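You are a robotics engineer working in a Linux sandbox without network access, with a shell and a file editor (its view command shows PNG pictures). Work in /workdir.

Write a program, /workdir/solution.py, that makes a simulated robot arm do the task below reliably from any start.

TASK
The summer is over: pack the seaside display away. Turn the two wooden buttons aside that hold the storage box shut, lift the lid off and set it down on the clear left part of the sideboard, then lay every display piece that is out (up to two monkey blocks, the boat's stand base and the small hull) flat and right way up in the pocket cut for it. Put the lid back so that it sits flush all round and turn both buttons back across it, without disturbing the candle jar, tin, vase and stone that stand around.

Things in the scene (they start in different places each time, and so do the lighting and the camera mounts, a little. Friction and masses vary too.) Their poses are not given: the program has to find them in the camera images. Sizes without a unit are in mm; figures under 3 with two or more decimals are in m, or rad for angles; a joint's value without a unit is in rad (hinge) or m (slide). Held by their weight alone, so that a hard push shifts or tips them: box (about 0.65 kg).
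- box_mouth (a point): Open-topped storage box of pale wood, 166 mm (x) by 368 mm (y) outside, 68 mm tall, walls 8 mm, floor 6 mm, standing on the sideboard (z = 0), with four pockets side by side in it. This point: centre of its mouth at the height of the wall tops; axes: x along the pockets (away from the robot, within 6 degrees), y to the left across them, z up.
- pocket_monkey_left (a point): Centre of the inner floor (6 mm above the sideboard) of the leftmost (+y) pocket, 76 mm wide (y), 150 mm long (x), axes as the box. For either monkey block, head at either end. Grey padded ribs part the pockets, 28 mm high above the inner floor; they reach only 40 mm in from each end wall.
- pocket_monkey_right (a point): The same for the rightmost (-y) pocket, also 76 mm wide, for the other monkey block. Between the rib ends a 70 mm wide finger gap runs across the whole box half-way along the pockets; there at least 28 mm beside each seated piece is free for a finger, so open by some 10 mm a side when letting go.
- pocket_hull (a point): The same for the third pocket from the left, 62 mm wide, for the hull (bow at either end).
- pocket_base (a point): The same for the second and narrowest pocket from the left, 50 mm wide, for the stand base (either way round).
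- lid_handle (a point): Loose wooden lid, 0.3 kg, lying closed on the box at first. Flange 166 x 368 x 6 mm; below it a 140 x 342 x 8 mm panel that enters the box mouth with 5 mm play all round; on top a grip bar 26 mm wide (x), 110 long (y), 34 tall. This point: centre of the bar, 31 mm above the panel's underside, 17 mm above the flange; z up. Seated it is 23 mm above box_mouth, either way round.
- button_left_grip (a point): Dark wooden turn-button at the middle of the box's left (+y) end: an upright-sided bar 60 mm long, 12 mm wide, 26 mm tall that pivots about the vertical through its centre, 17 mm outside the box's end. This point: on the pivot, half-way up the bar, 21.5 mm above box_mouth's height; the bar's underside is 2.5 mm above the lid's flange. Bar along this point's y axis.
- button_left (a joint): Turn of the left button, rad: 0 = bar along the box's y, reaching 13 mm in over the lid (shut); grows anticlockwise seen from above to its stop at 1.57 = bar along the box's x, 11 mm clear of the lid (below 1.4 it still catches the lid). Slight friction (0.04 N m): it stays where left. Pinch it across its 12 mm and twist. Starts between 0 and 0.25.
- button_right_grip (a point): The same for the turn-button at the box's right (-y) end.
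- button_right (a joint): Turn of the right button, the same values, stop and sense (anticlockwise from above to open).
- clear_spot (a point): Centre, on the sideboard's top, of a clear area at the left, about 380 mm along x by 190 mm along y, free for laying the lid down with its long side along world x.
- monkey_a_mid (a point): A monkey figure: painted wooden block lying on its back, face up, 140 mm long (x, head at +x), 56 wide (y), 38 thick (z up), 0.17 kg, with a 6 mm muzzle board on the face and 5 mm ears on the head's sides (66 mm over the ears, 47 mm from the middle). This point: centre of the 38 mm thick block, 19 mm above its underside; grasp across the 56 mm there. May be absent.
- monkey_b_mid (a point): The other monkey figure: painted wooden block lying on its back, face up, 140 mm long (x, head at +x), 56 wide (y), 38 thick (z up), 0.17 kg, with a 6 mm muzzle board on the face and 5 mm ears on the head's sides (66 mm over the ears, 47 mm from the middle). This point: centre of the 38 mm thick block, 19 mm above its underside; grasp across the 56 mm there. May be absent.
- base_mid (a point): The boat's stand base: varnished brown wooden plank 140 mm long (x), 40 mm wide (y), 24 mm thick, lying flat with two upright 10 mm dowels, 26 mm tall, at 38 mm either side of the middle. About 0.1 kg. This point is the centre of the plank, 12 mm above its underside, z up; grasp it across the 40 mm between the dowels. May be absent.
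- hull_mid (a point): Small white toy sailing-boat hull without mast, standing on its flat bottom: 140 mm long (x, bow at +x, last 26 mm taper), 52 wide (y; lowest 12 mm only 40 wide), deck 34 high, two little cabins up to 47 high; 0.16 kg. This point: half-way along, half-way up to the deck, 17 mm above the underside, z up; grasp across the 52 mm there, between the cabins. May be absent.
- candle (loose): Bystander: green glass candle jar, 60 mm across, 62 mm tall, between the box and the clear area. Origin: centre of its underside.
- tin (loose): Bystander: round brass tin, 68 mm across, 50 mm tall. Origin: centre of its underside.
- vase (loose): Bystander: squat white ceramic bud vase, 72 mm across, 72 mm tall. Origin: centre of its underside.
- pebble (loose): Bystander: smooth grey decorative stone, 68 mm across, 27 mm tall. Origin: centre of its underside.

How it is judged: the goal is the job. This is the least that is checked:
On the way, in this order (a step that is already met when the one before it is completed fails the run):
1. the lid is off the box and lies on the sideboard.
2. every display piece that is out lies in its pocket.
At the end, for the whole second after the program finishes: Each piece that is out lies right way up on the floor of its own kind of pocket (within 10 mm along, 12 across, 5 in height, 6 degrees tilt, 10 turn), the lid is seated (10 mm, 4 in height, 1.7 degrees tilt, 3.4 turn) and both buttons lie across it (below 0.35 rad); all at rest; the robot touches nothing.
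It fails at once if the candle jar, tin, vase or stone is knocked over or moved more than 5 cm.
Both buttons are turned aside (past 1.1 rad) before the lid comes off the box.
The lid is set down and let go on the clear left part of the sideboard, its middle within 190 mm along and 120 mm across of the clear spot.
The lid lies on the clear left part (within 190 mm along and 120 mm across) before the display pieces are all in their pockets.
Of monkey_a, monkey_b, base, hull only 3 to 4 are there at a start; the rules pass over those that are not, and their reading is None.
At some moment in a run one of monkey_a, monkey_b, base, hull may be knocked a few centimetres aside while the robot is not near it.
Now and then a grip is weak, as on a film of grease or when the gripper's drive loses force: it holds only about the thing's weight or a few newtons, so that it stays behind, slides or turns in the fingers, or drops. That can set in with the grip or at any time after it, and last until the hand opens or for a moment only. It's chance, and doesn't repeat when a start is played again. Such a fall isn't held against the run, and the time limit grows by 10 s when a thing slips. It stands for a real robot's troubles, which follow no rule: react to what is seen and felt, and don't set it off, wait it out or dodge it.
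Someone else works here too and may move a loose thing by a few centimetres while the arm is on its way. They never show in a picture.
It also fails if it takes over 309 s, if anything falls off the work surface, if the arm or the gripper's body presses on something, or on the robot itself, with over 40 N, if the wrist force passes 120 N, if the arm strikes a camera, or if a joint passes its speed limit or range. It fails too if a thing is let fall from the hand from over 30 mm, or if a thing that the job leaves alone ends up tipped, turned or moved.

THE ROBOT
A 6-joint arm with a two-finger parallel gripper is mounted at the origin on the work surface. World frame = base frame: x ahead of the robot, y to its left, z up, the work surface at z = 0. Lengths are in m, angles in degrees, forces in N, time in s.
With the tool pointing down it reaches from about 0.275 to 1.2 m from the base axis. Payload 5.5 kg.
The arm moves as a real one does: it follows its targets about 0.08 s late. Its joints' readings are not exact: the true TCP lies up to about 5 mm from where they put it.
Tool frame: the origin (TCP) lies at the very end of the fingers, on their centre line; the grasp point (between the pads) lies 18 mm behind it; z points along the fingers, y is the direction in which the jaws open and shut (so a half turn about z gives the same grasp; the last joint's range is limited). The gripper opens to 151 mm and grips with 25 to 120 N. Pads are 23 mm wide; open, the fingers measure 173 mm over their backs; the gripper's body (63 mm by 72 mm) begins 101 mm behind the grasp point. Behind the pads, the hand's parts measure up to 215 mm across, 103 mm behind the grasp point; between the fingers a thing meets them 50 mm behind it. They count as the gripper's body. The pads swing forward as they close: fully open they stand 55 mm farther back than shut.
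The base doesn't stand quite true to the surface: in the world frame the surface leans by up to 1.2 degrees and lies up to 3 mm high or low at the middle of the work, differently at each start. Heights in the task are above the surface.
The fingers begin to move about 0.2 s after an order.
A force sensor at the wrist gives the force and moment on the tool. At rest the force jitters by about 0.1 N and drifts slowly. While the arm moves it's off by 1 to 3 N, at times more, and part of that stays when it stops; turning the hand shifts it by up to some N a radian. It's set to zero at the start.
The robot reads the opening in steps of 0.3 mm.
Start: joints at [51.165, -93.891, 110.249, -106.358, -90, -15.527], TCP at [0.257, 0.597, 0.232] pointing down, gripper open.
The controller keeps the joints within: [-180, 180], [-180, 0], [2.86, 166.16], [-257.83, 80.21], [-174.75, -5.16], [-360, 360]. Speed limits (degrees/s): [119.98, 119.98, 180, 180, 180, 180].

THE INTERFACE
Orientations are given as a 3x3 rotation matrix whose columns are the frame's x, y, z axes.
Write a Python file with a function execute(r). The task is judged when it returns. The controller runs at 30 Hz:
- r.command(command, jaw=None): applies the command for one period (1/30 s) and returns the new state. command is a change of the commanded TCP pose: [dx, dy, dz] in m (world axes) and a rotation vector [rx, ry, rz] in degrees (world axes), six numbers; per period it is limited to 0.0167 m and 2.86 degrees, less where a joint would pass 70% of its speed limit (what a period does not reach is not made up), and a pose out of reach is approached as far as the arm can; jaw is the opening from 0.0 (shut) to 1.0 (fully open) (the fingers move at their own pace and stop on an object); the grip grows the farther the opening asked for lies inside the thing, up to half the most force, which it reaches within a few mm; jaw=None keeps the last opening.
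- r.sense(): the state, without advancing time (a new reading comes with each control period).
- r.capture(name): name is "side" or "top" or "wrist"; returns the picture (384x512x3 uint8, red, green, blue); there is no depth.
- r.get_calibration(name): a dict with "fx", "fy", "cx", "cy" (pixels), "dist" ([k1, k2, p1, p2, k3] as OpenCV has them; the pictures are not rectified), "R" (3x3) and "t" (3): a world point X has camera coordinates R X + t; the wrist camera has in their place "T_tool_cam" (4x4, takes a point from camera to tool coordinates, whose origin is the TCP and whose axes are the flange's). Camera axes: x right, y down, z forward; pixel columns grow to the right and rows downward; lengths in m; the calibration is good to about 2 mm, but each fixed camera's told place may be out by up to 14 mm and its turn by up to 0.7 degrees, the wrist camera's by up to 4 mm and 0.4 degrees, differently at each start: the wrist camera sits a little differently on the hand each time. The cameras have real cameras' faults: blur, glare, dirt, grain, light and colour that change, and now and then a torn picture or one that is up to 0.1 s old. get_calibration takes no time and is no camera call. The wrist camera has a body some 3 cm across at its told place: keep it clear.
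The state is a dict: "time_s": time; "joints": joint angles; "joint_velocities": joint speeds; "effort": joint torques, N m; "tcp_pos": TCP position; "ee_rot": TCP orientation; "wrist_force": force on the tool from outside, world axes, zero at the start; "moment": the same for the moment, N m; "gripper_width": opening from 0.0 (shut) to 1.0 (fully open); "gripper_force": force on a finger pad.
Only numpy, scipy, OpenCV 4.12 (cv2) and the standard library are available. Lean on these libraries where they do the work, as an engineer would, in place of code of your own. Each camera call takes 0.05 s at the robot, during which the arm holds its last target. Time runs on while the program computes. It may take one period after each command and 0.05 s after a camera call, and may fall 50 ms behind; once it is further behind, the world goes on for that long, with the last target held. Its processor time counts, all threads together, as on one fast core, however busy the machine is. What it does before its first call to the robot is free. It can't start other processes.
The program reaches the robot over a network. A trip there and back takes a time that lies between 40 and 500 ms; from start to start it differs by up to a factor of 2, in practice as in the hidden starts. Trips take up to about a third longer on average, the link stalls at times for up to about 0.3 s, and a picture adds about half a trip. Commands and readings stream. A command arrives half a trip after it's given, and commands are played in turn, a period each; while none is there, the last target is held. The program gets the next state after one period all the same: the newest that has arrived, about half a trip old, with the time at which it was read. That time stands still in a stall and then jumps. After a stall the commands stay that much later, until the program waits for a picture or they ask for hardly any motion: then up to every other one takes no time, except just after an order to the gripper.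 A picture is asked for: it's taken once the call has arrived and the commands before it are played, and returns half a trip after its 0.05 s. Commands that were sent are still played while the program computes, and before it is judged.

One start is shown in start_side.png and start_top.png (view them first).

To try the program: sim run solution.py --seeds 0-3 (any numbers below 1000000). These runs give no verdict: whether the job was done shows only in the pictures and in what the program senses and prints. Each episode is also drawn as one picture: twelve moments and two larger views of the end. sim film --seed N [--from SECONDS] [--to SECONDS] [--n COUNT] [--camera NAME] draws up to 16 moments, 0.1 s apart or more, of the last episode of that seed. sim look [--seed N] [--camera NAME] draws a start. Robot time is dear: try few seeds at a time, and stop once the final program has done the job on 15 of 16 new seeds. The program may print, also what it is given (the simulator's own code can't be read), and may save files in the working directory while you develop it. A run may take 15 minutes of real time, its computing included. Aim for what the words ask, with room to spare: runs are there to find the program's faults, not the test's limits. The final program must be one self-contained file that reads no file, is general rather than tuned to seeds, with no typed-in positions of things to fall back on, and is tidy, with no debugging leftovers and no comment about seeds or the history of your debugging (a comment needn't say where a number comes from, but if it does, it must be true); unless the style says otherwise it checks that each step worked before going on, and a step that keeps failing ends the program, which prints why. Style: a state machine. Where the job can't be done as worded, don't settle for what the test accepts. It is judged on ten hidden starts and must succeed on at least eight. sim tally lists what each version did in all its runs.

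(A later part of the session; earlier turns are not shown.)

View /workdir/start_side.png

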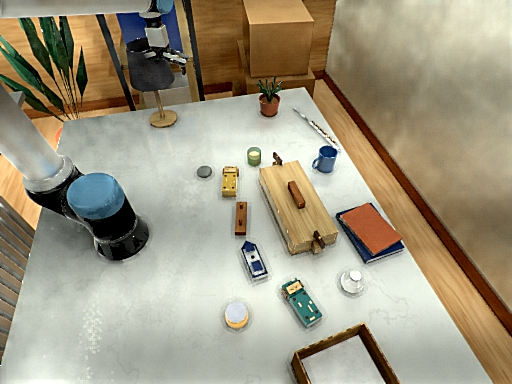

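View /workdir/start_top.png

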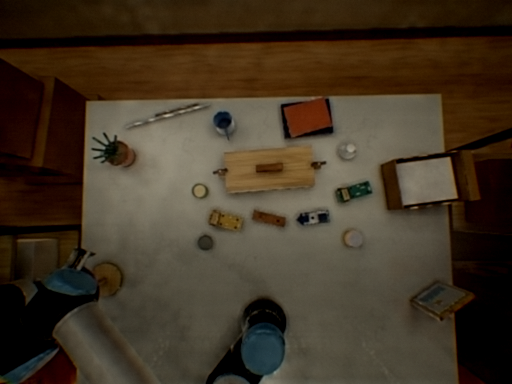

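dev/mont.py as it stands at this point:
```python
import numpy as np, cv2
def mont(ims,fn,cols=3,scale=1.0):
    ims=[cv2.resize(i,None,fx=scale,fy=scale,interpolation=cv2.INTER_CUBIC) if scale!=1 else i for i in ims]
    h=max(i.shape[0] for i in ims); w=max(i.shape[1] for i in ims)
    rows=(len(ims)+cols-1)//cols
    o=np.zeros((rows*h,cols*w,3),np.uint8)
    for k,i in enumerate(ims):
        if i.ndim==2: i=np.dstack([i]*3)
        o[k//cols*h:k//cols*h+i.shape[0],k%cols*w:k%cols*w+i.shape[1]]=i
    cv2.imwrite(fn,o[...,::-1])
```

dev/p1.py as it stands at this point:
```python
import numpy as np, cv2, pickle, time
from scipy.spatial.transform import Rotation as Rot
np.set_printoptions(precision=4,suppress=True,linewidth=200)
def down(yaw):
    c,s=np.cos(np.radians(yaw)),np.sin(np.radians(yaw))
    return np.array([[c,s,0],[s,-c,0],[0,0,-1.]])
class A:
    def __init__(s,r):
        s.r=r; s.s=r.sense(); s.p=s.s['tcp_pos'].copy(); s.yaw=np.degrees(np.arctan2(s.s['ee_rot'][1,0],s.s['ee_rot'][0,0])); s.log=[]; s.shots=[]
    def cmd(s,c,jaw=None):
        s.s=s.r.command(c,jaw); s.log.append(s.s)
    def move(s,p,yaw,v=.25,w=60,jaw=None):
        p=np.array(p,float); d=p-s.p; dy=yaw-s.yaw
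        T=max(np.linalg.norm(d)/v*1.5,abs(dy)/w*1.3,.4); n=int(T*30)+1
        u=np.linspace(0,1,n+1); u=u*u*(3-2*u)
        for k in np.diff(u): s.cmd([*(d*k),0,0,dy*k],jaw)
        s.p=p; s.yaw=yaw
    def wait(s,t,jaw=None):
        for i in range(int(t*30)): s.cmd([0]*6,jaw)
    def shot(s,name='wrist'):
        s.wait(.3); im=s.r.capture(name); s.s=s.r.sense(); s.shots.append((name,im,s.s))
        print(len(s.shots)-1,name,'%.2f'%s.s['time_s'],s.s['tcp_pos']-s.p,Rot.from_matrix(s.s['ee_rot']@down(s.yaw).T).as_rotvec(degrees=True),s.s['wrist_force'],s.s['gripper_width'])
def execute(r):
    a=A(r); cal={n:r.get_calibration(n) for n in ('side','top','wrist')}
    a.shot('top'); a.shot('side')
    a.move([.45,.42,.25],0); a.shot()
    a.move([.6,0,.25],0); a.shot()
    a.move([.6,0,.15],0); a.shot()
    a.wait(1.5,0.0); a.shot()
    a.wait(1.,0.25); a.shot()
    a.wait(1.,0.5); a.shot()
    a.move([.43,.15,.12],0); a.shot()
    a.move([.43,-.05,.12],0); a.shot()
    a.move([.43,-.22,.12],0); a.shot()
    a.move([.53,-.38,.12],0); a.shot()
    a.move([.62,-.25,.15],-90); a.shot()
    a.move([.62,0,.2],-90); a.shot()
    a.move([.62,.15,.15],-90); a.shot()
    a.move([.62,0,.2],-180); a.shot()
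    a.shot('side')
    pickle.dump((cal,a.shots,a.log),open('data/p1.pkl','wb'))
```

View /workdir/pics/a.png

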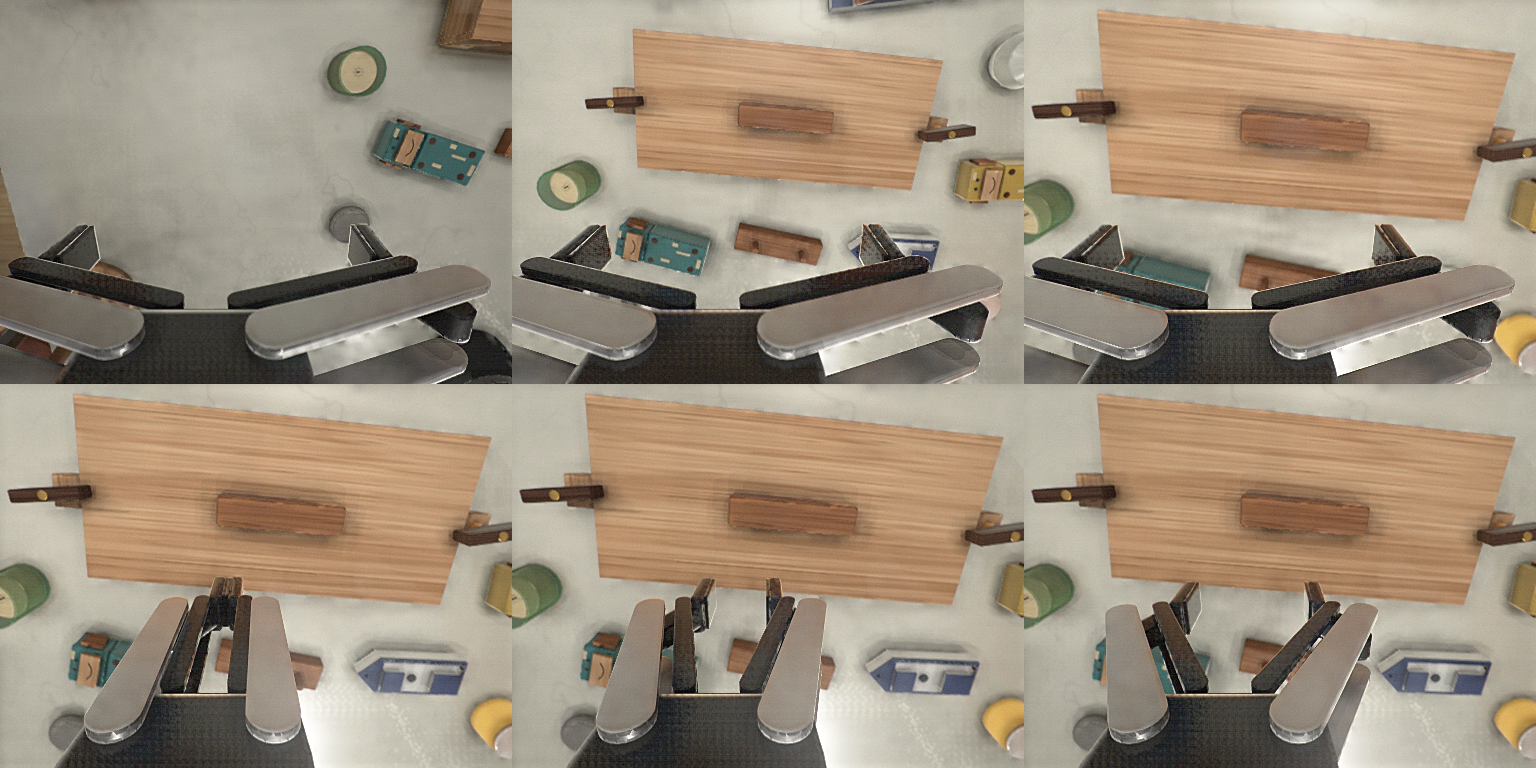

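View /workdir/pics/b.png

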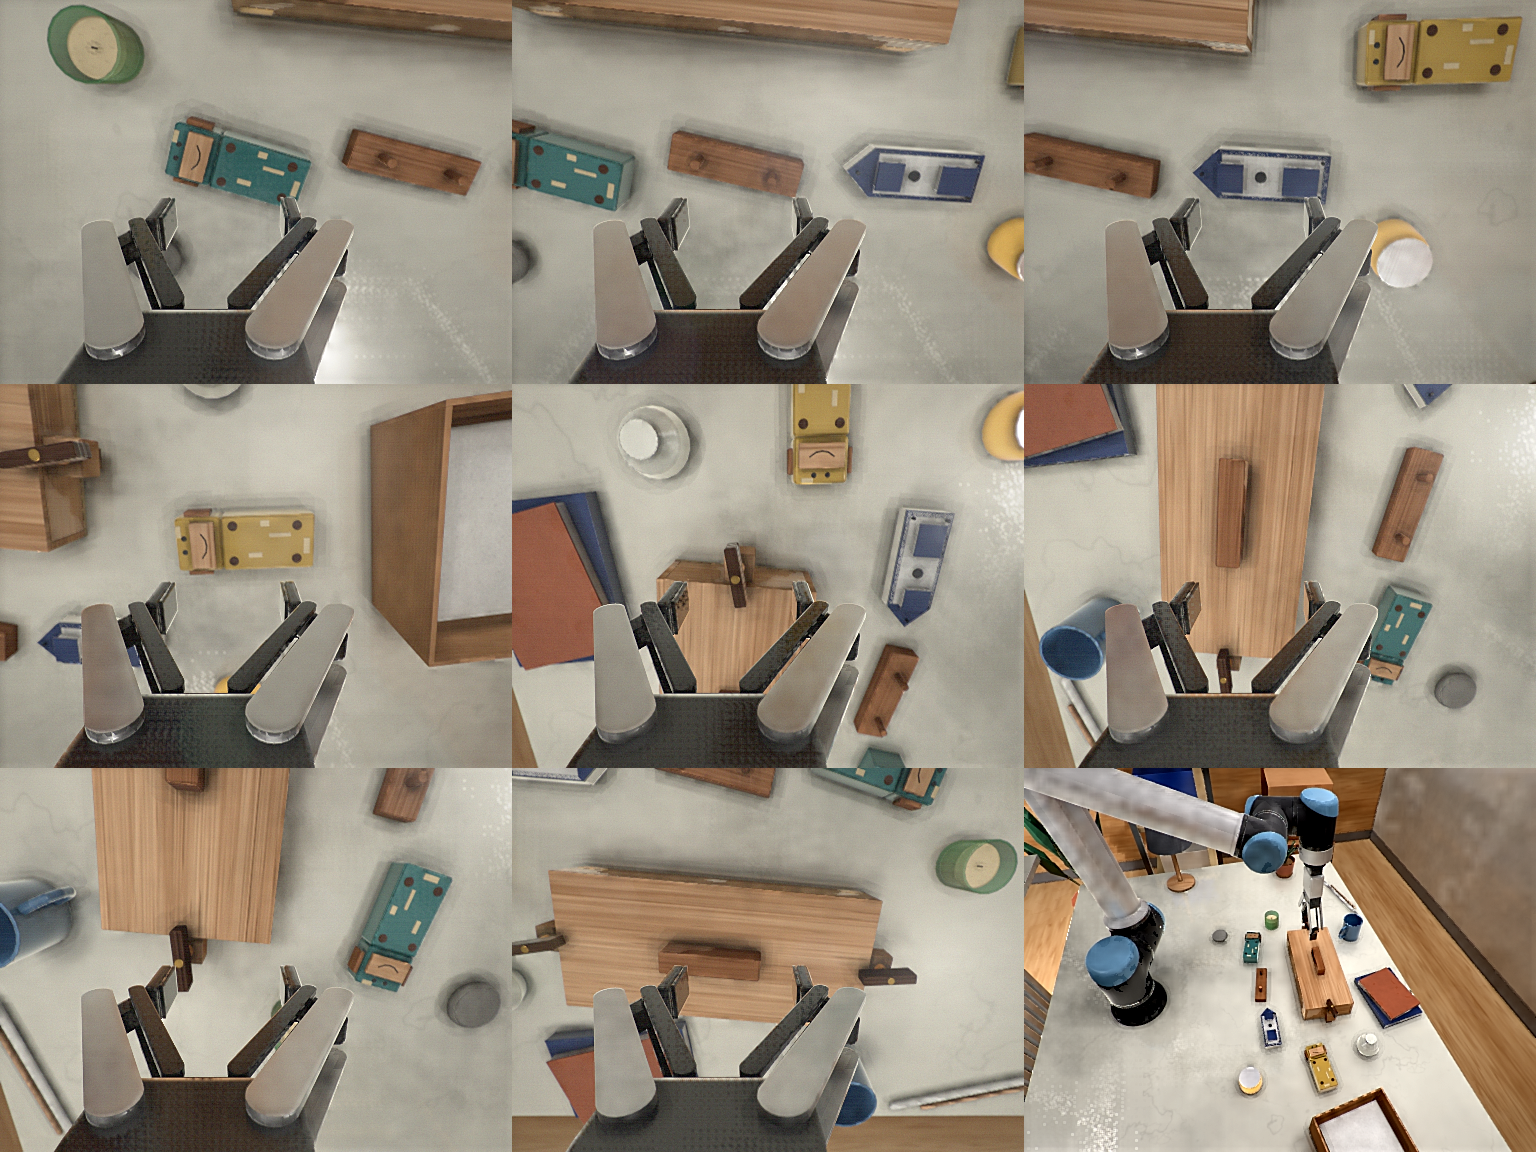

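```bash
cd /workdir/dev; python3 -c "
import pickle;from mont import *
c,s,l=pickle.load(open('../data/p1.pkl','rb'))
mont([s[8][1][100:220,150:330],s[9][1][110:230,140:320],s[10][1][115:235,150:330],s[11][1][95:215,155:335],s[9][1][115:235,315:495],s[12][1][135:255,135:315],s[5][1][160:280,140:320],s[4][1][50:170,0:180]],'../pics/a.png',2,4)"
cd ..; for s in 4 5 6 7 8 9 10 11 12; do sim look --seed $s --camera top; done; cd dev; python3 -c "
from mont import *
mont([cv2.imread('../pics/look_%d.png'%i)[...,::-1] for i in range(5,14)],'../pics/b.png')"
```

View /workdir/pics/a.png

View /workdir/pics/b.png

```text
picture: /workdir/pics/look_5.png
picture: /workdir/pics/look_6.png
picture: /workdir/pics/look_7.png
picture: /workdir/pics/look_8.png
picture: /workdir/pics/look_9.png
picture: /workdir/pics/look_10.png
picture: /workdir/pics/look_11.png
picture: /workdir/pics/look_12.png
picture: /workdir/pics/look_13.png
```

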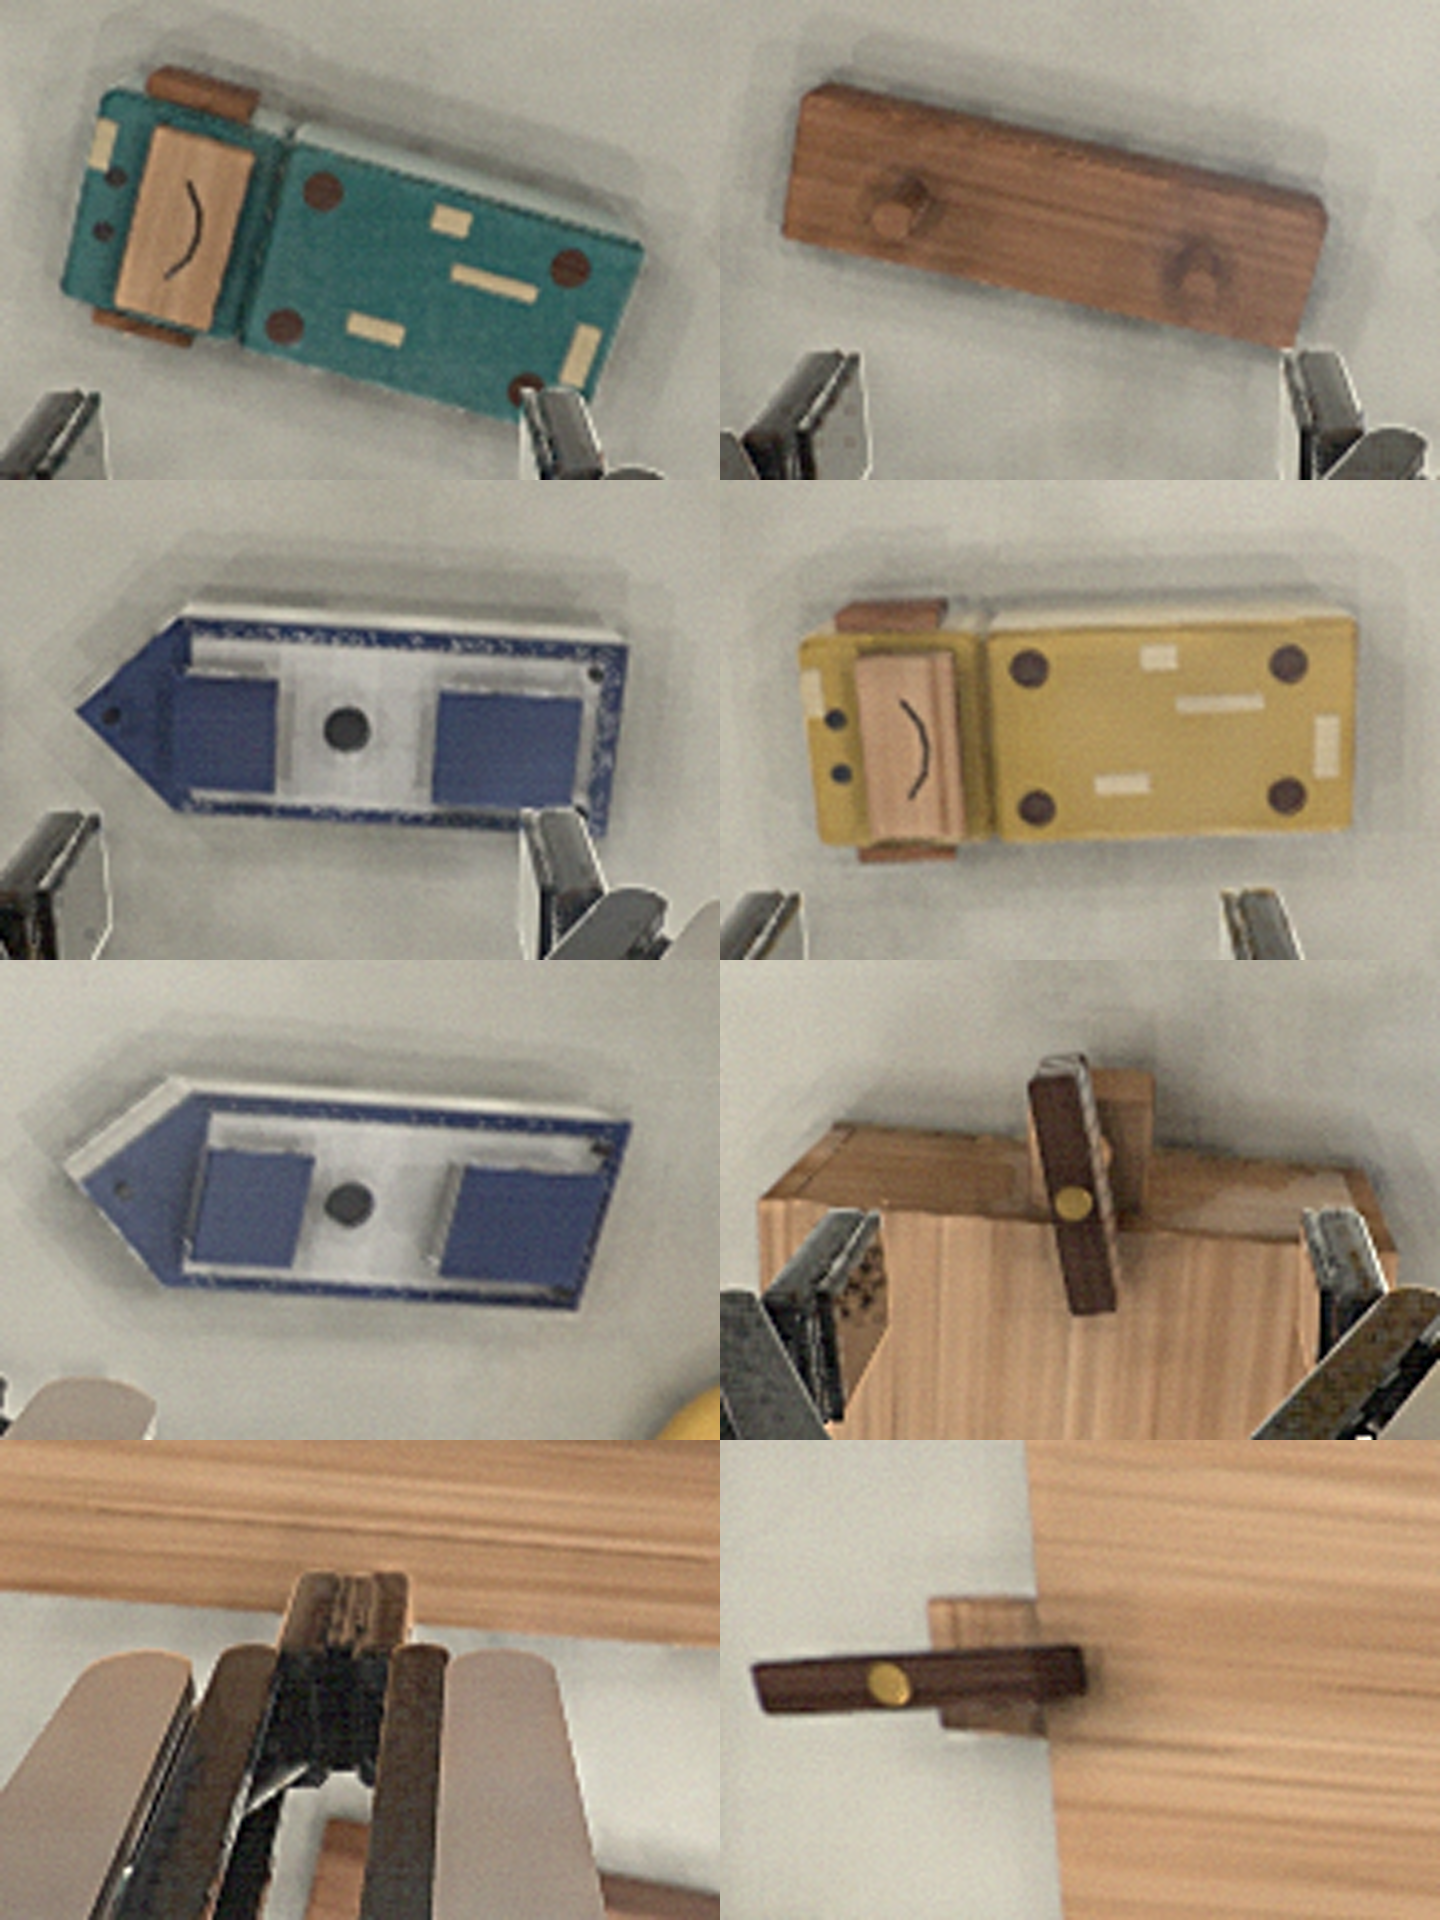

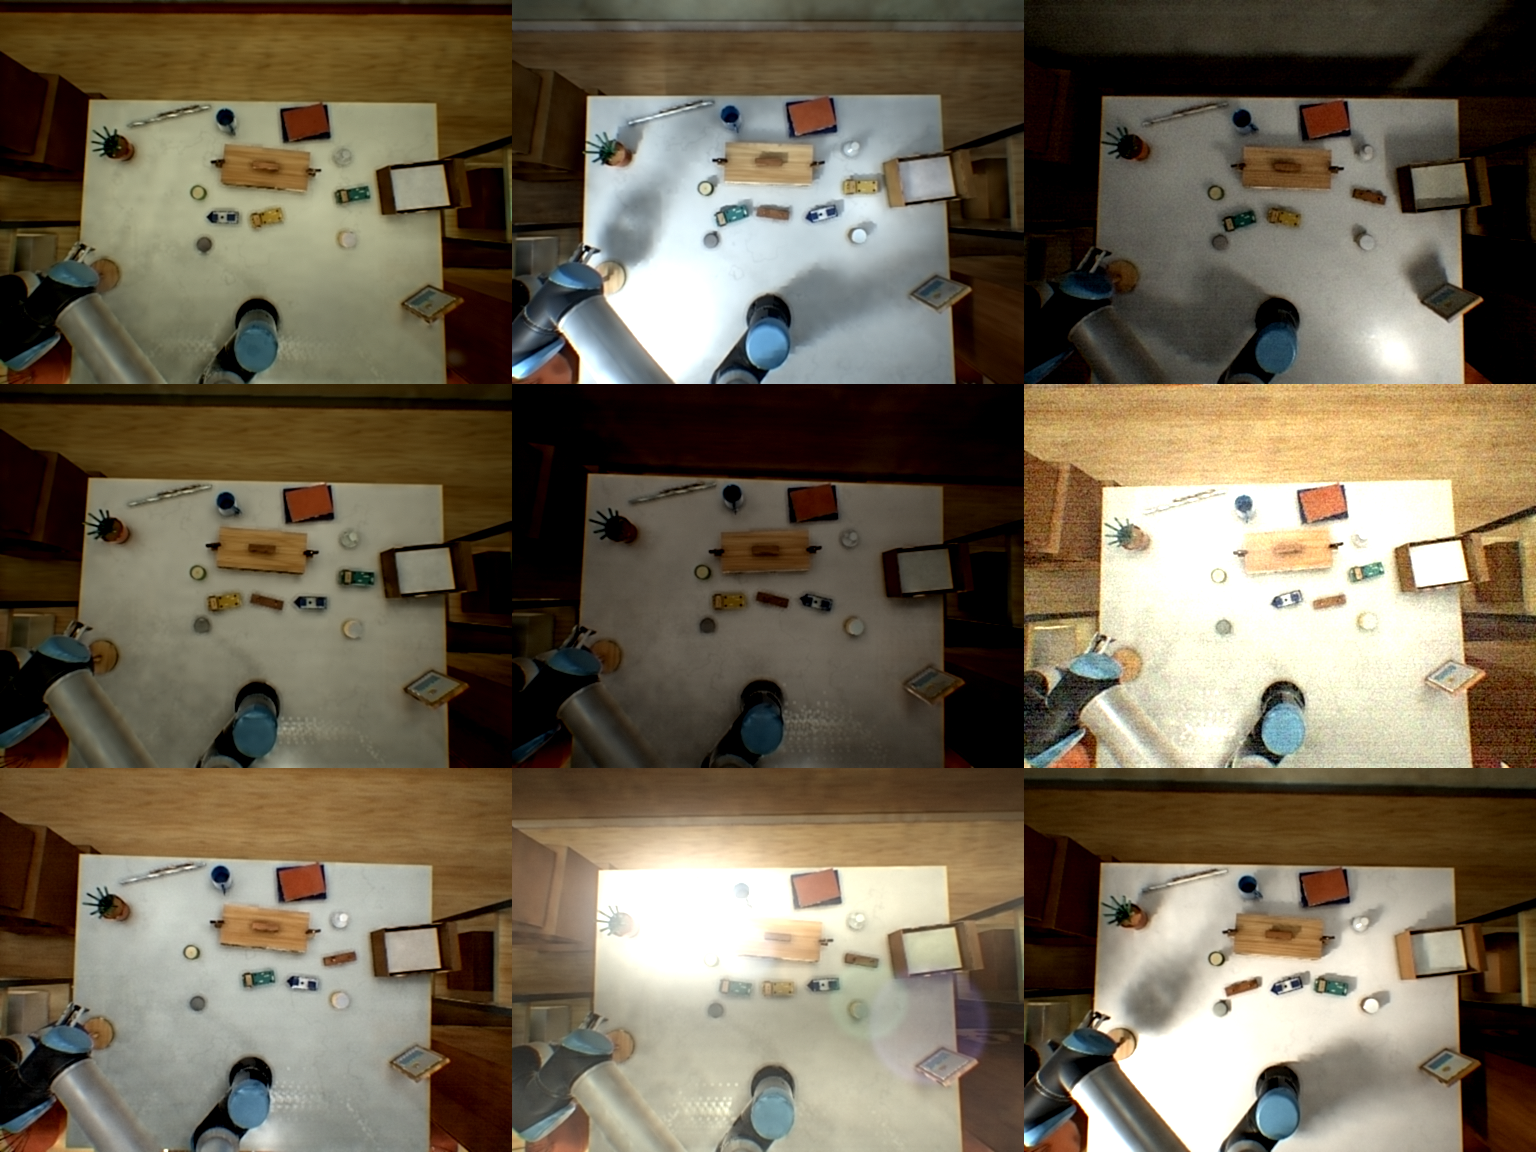

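```bash
cd /workdir; for s in $(seq 1 20); do sim look --seed $s --camera wrist >/dev/null; done; cd dev; python3 -c "
from mont import *
mont([cv2.imread('../pics/look_%d.png'%i)[...,::-1] for i in range(14,34)],'../pics/b.png',5,.7)"
```

View /workdir/pics/b.png

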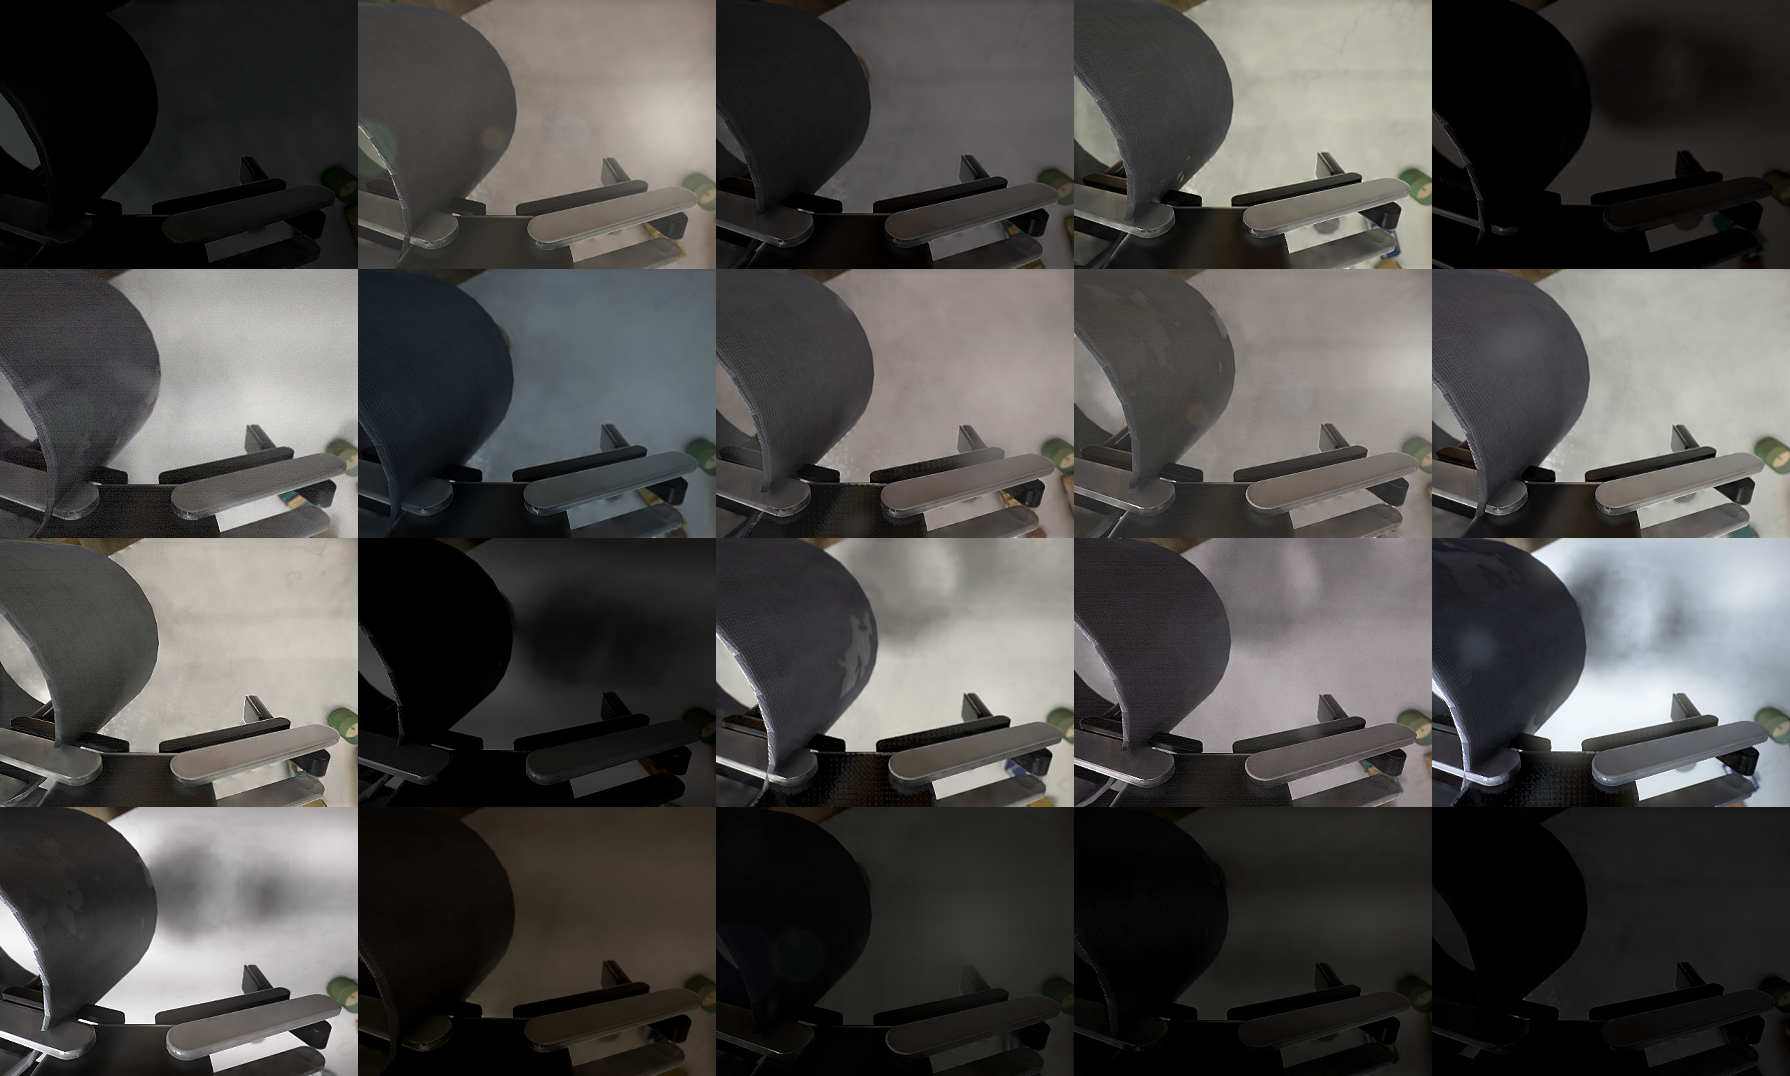

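```bash
cd /workdir; python3 - <<'E'
s=open('dev/p1.py').read()
s=s[:s.index('def execute')]+'''def execute(r):
    a=A(r); cal={n:r.get_calibration(n) for n in ('side','top','wrist')}
    a.shot('top'); a.shot('side'); a.shot()
    a.move([.45,.3,.35],0); a.shot()
    a.move([.48,-.1,.35],0); a.shot()
    a.move([.62,0,.17],0); a.shot()
    a.move([.46,-.1,.12],-90,jaw=.6); a.shot()
    a.move([.46,.05,.12],-90); a.shot()
    a.move([.68,0,.17],-180,jaw=1); a.shot()
    pickle.dump((cal,a.shots,a.log),open('data/p2_%d.pkl'%(abs(cal['top']['t'][0])*1e5),'wb'))
    print(int(abs(cal['top']['t'][0])*1e5))
'''
open('dev/p2.py','w').write(s)
E
for s in 1 5 20 15; do sim run dev/p2.py --seeds $s | tail -5; done; cd dev;  python3 -c "
import pickle,glob,os;from mont import *
ims=[]
for f in sorted(glob.glob('../data/p2_*'),key=os.path.getmtime):
  c,s,l=pickle.load(open(f,'rb')); ims+=[s[i][1] for i in (2,4,5,6,8)]; print(f,c['wrist'])
mont(ims,'../pics/b.png',5,.75)"
```

View /workdir/pics/b.png

```text
    7 wrist 12.78 [-0.  0. -0.] [-0.0002  0.0004  0.0011] [-1.1724  1.212   0.4046] 0.5994098143236075
    8 wrist 15.21 [ 0.  0. -0.] [0.0003 0.0002 0.0002] [-0.2095  1.4048 -0.0313] 0.9995888594164458
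    2498
seed 1 drawn, picture: /workdir/pics/film_3_1.png
1 run
    7 wrist 12.47 [-0.  0. -0.] [-0.0002  0.0003  0.0013] [ 0.7621 -0.8716 -0.1613] 0.5994098143236075
    8 wrist 14.86 [ 0. -0. -0.] [ 0.0003  0.0004 -0.0002] [-0.2244 -0.8359 -0.221 ] 0.9995888594164458
    427
seed 5 drawn, picture: /workdir/pics/film_4_5.png
1 run
    7 wrist 12.56 [-0.  0.  0.] [-0.0001  0.0002  0.0013] [ 0.5121 -1.7358  0.1287] 0.5994098143236075
    8 wrist 14.97 [ 0. -0.  0.] [ 0.0002 -0.0001  0.0001] [-0.6143 -1.2128  0.0491] 0.9995888594164458
    2926
seed 20 drawn, picture: /workdir/pics/film_5_20.png
1 run
    7 wrist 12.80 [-0.  0. -0.] [-0.0002  0.0003  0.0013] [-0.2007 -0.8071  0.3598] 0.5994098143236075
    8 wrist 15.22 [-0.  0. -0.] [0.0004 0.0005 0.0003] [-0.5577 -0.393   0.2163] 0.9995888594164458
    1000
seed 15 drawn, picture: /workdir/pics/film_6_15.png
1 run
../data/p2_2498.pkl {'fx': 314.77600000000007, 'fy': 314.29600000000005, 'cx': 253.988, 'cy': 188.924, 'dist': array([-0.05395,  0.05936, -0.00029,  0.0005 , -0.01968]), 'T_tool_cam': array([[-8.69749746e-04, -9.43442755e-01, -3.31534330e-01,
         8.98126083e-02],
       [ 9.99999577e-01, -9.20283214e-04, -4.56920023e-06,
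         2.05635461e-02],
       [-3.00794700e-04, -3.31534193e-01,  9.43443156e-01,
        -2.22506166e-01],
       [ 0.00000000e+00,  0.00000000e+00,  0.00000000e+00,
         1.00000000e+00]])}
../data/p2_427.pkl {'fx': 314.77600000000007, 'fy': 314.29600000000005, 'cx': 253.988, 'cy': 188.924, 'dist': array([-0.05395,  0.05936, -0.00029,  0.0005 , -0.01968]), 'T_tool_cam': array([[-8.69749746e-04, -9.43442755e-01, -3.31534330e-01,
         8.98136562e-02],
       [ 9.99999577e-01, -9.20283214e-04, -4.56920023e-06,
         2.05596717e-02],
       [-3.00794700e-04, -3.31534193e-01,  9.43443156e-01,
        -2.22504105e-01],
       [ 0.00000000e+00,  0.00000000e+00,  0.00000000e+00,
         1.00000000e+00]])}
../data/p2_2926.pkl {'fx': 314.77600000000007, 'fy': 314.29600000000005, 'cx': 253.988, 'cy': 188.924, 'dist': array([-0.05395,  0.05936, -0.00029,  0.0005 , -0.01968]), 'T_tool_cam': array([[-8.69749746e-04, -9.43442755e-01, -3.31534330e-01,
         8.98147660e-02],
       [ 9.99999577e-01, -9.20283214e-04, -4.56920023e-06,
         2.05635940e-02],
       [-3.00794700e-04, -3.31534193e-01,  9.43443156e-01,
        -2.22507543e-01],
       [ 0.00000000e+00,  0.00000000e+00,  0.00000000e+00,
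         1.00000000e+00]])}
../data/p2_1000.pkl {'fx': 314.77600000000007, 'fy': 314.29600000000005, 'cx': 253.988, 'cy': 188.924, 'dist': array([-0.05395,  0.05936, -0.00029,  0.0005 , -0.01968]), 'T_tool_cam': array([[-8.69749746e-04, -9.43442755e-01, -3.31534330e-01,
         8.98172384e-02],
       [ 9.99999577e-01, -9.20283214e-04, -4.56920023e-06,
         2.05628445e-02],
       [-3.00794700e-04, -3.31534193e-01,  9.43443156e-01,
        -2.22508564e-01],
       [ 0.00000000e+00,  0.00000000e+00,  0.00000000e+00,
         1.00000000e+00]])}
```

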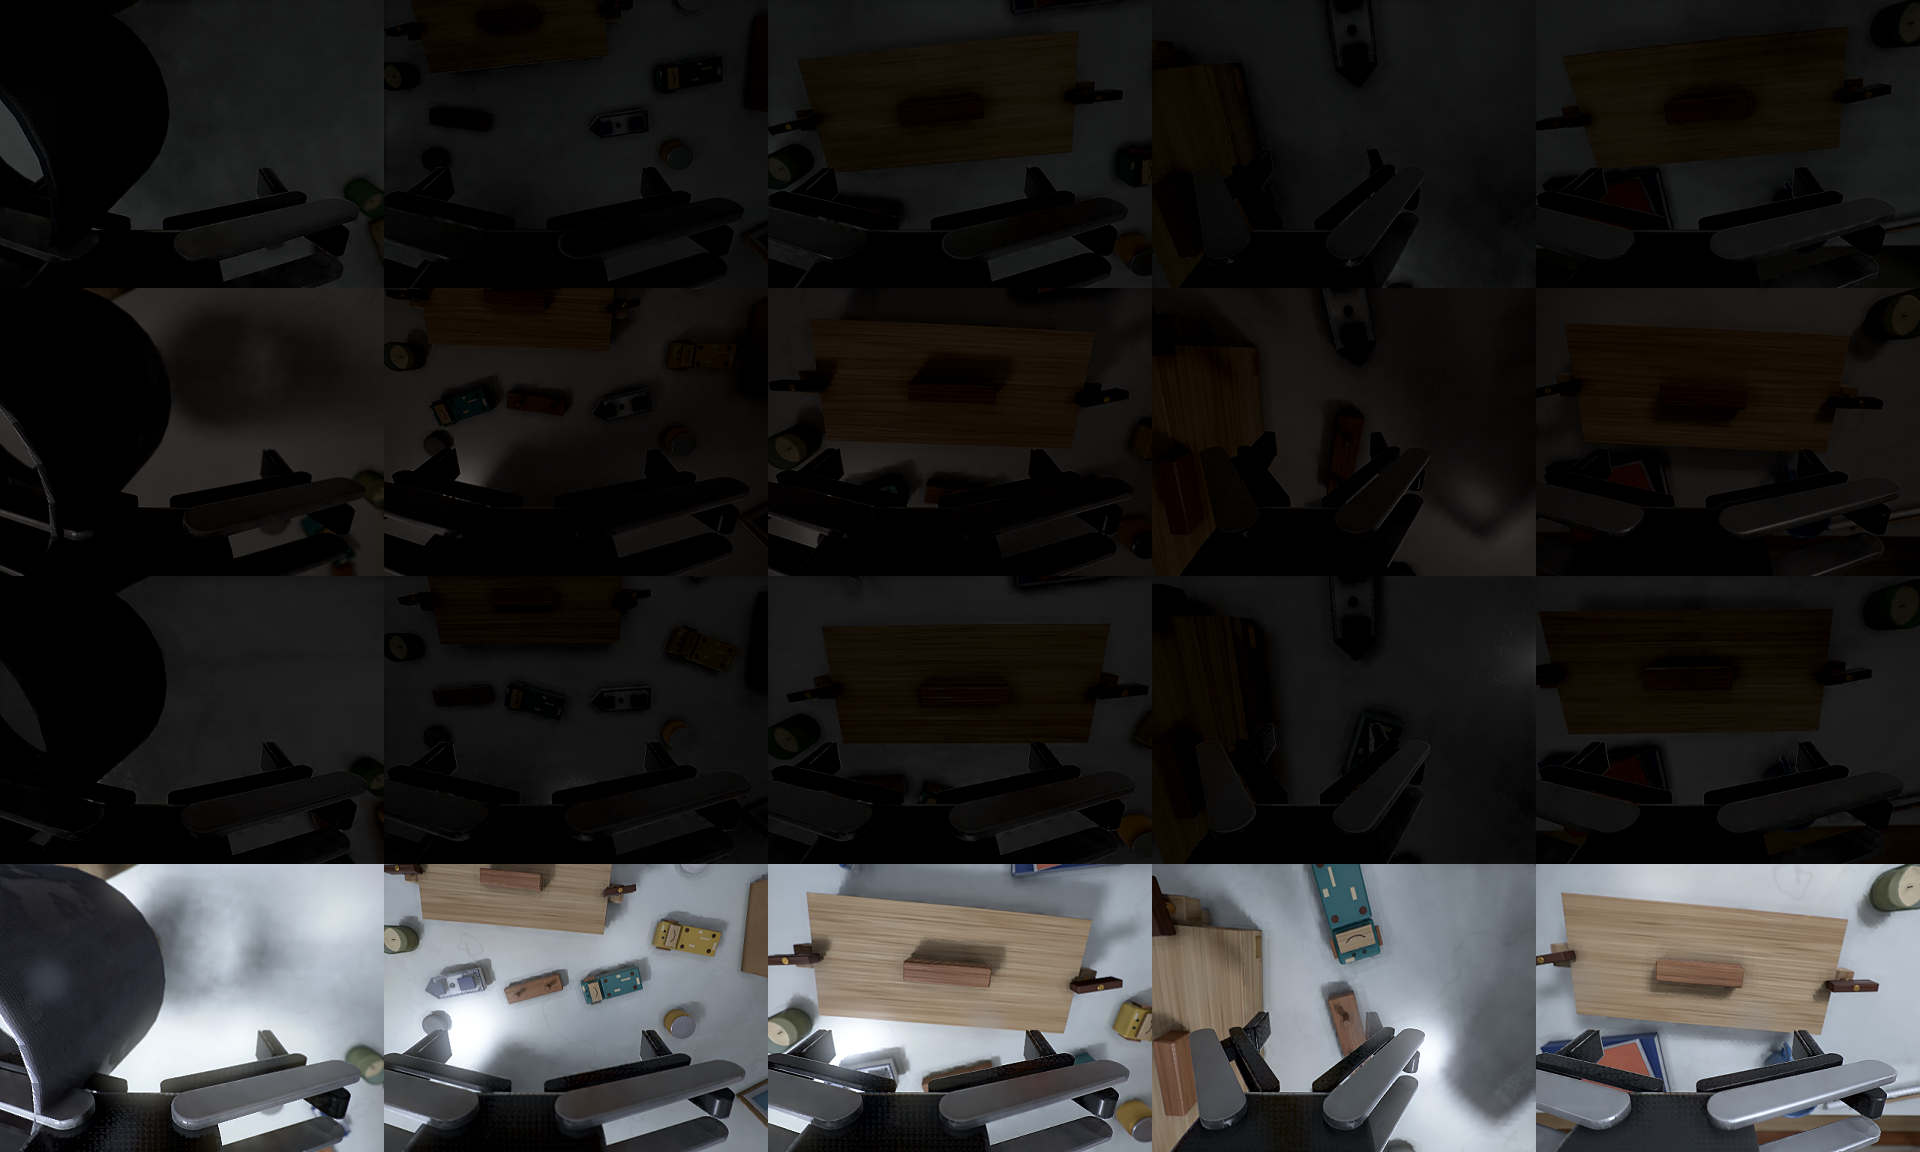

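```bash
cd /workdir/dev;  python3 -c "
import pickle,glob,os;from mont import *
ims=[]
for f in sorted(glob.glob('../data/p2_*'),key=os.path.getmtime)[:3]:
  c,s,l=pickle.load(open(f,'rb'))
  for i in (4,5,7):
    im=s[i][1].astype(float); m=np.percentile(im[:220].reshape(-1,3),75,axis=0); print(m)
    ims.append((np.clip(im/m.max()/1.5,0,1)**.6*255).astype(np.uint8))
mont(ims,'../pics/b.png',3,1.25)"
```

View /workdir/pics/b.png

```text
[18. 19. 19.]
[23. 22. 22.]
[19. 20. 20.]
[23. 21. 19.]
[24. 18. 13.]
[20. 17. 16.]
[18. 18. 18.]
[24. 24. 24.]
[21. 21. 21.]
```

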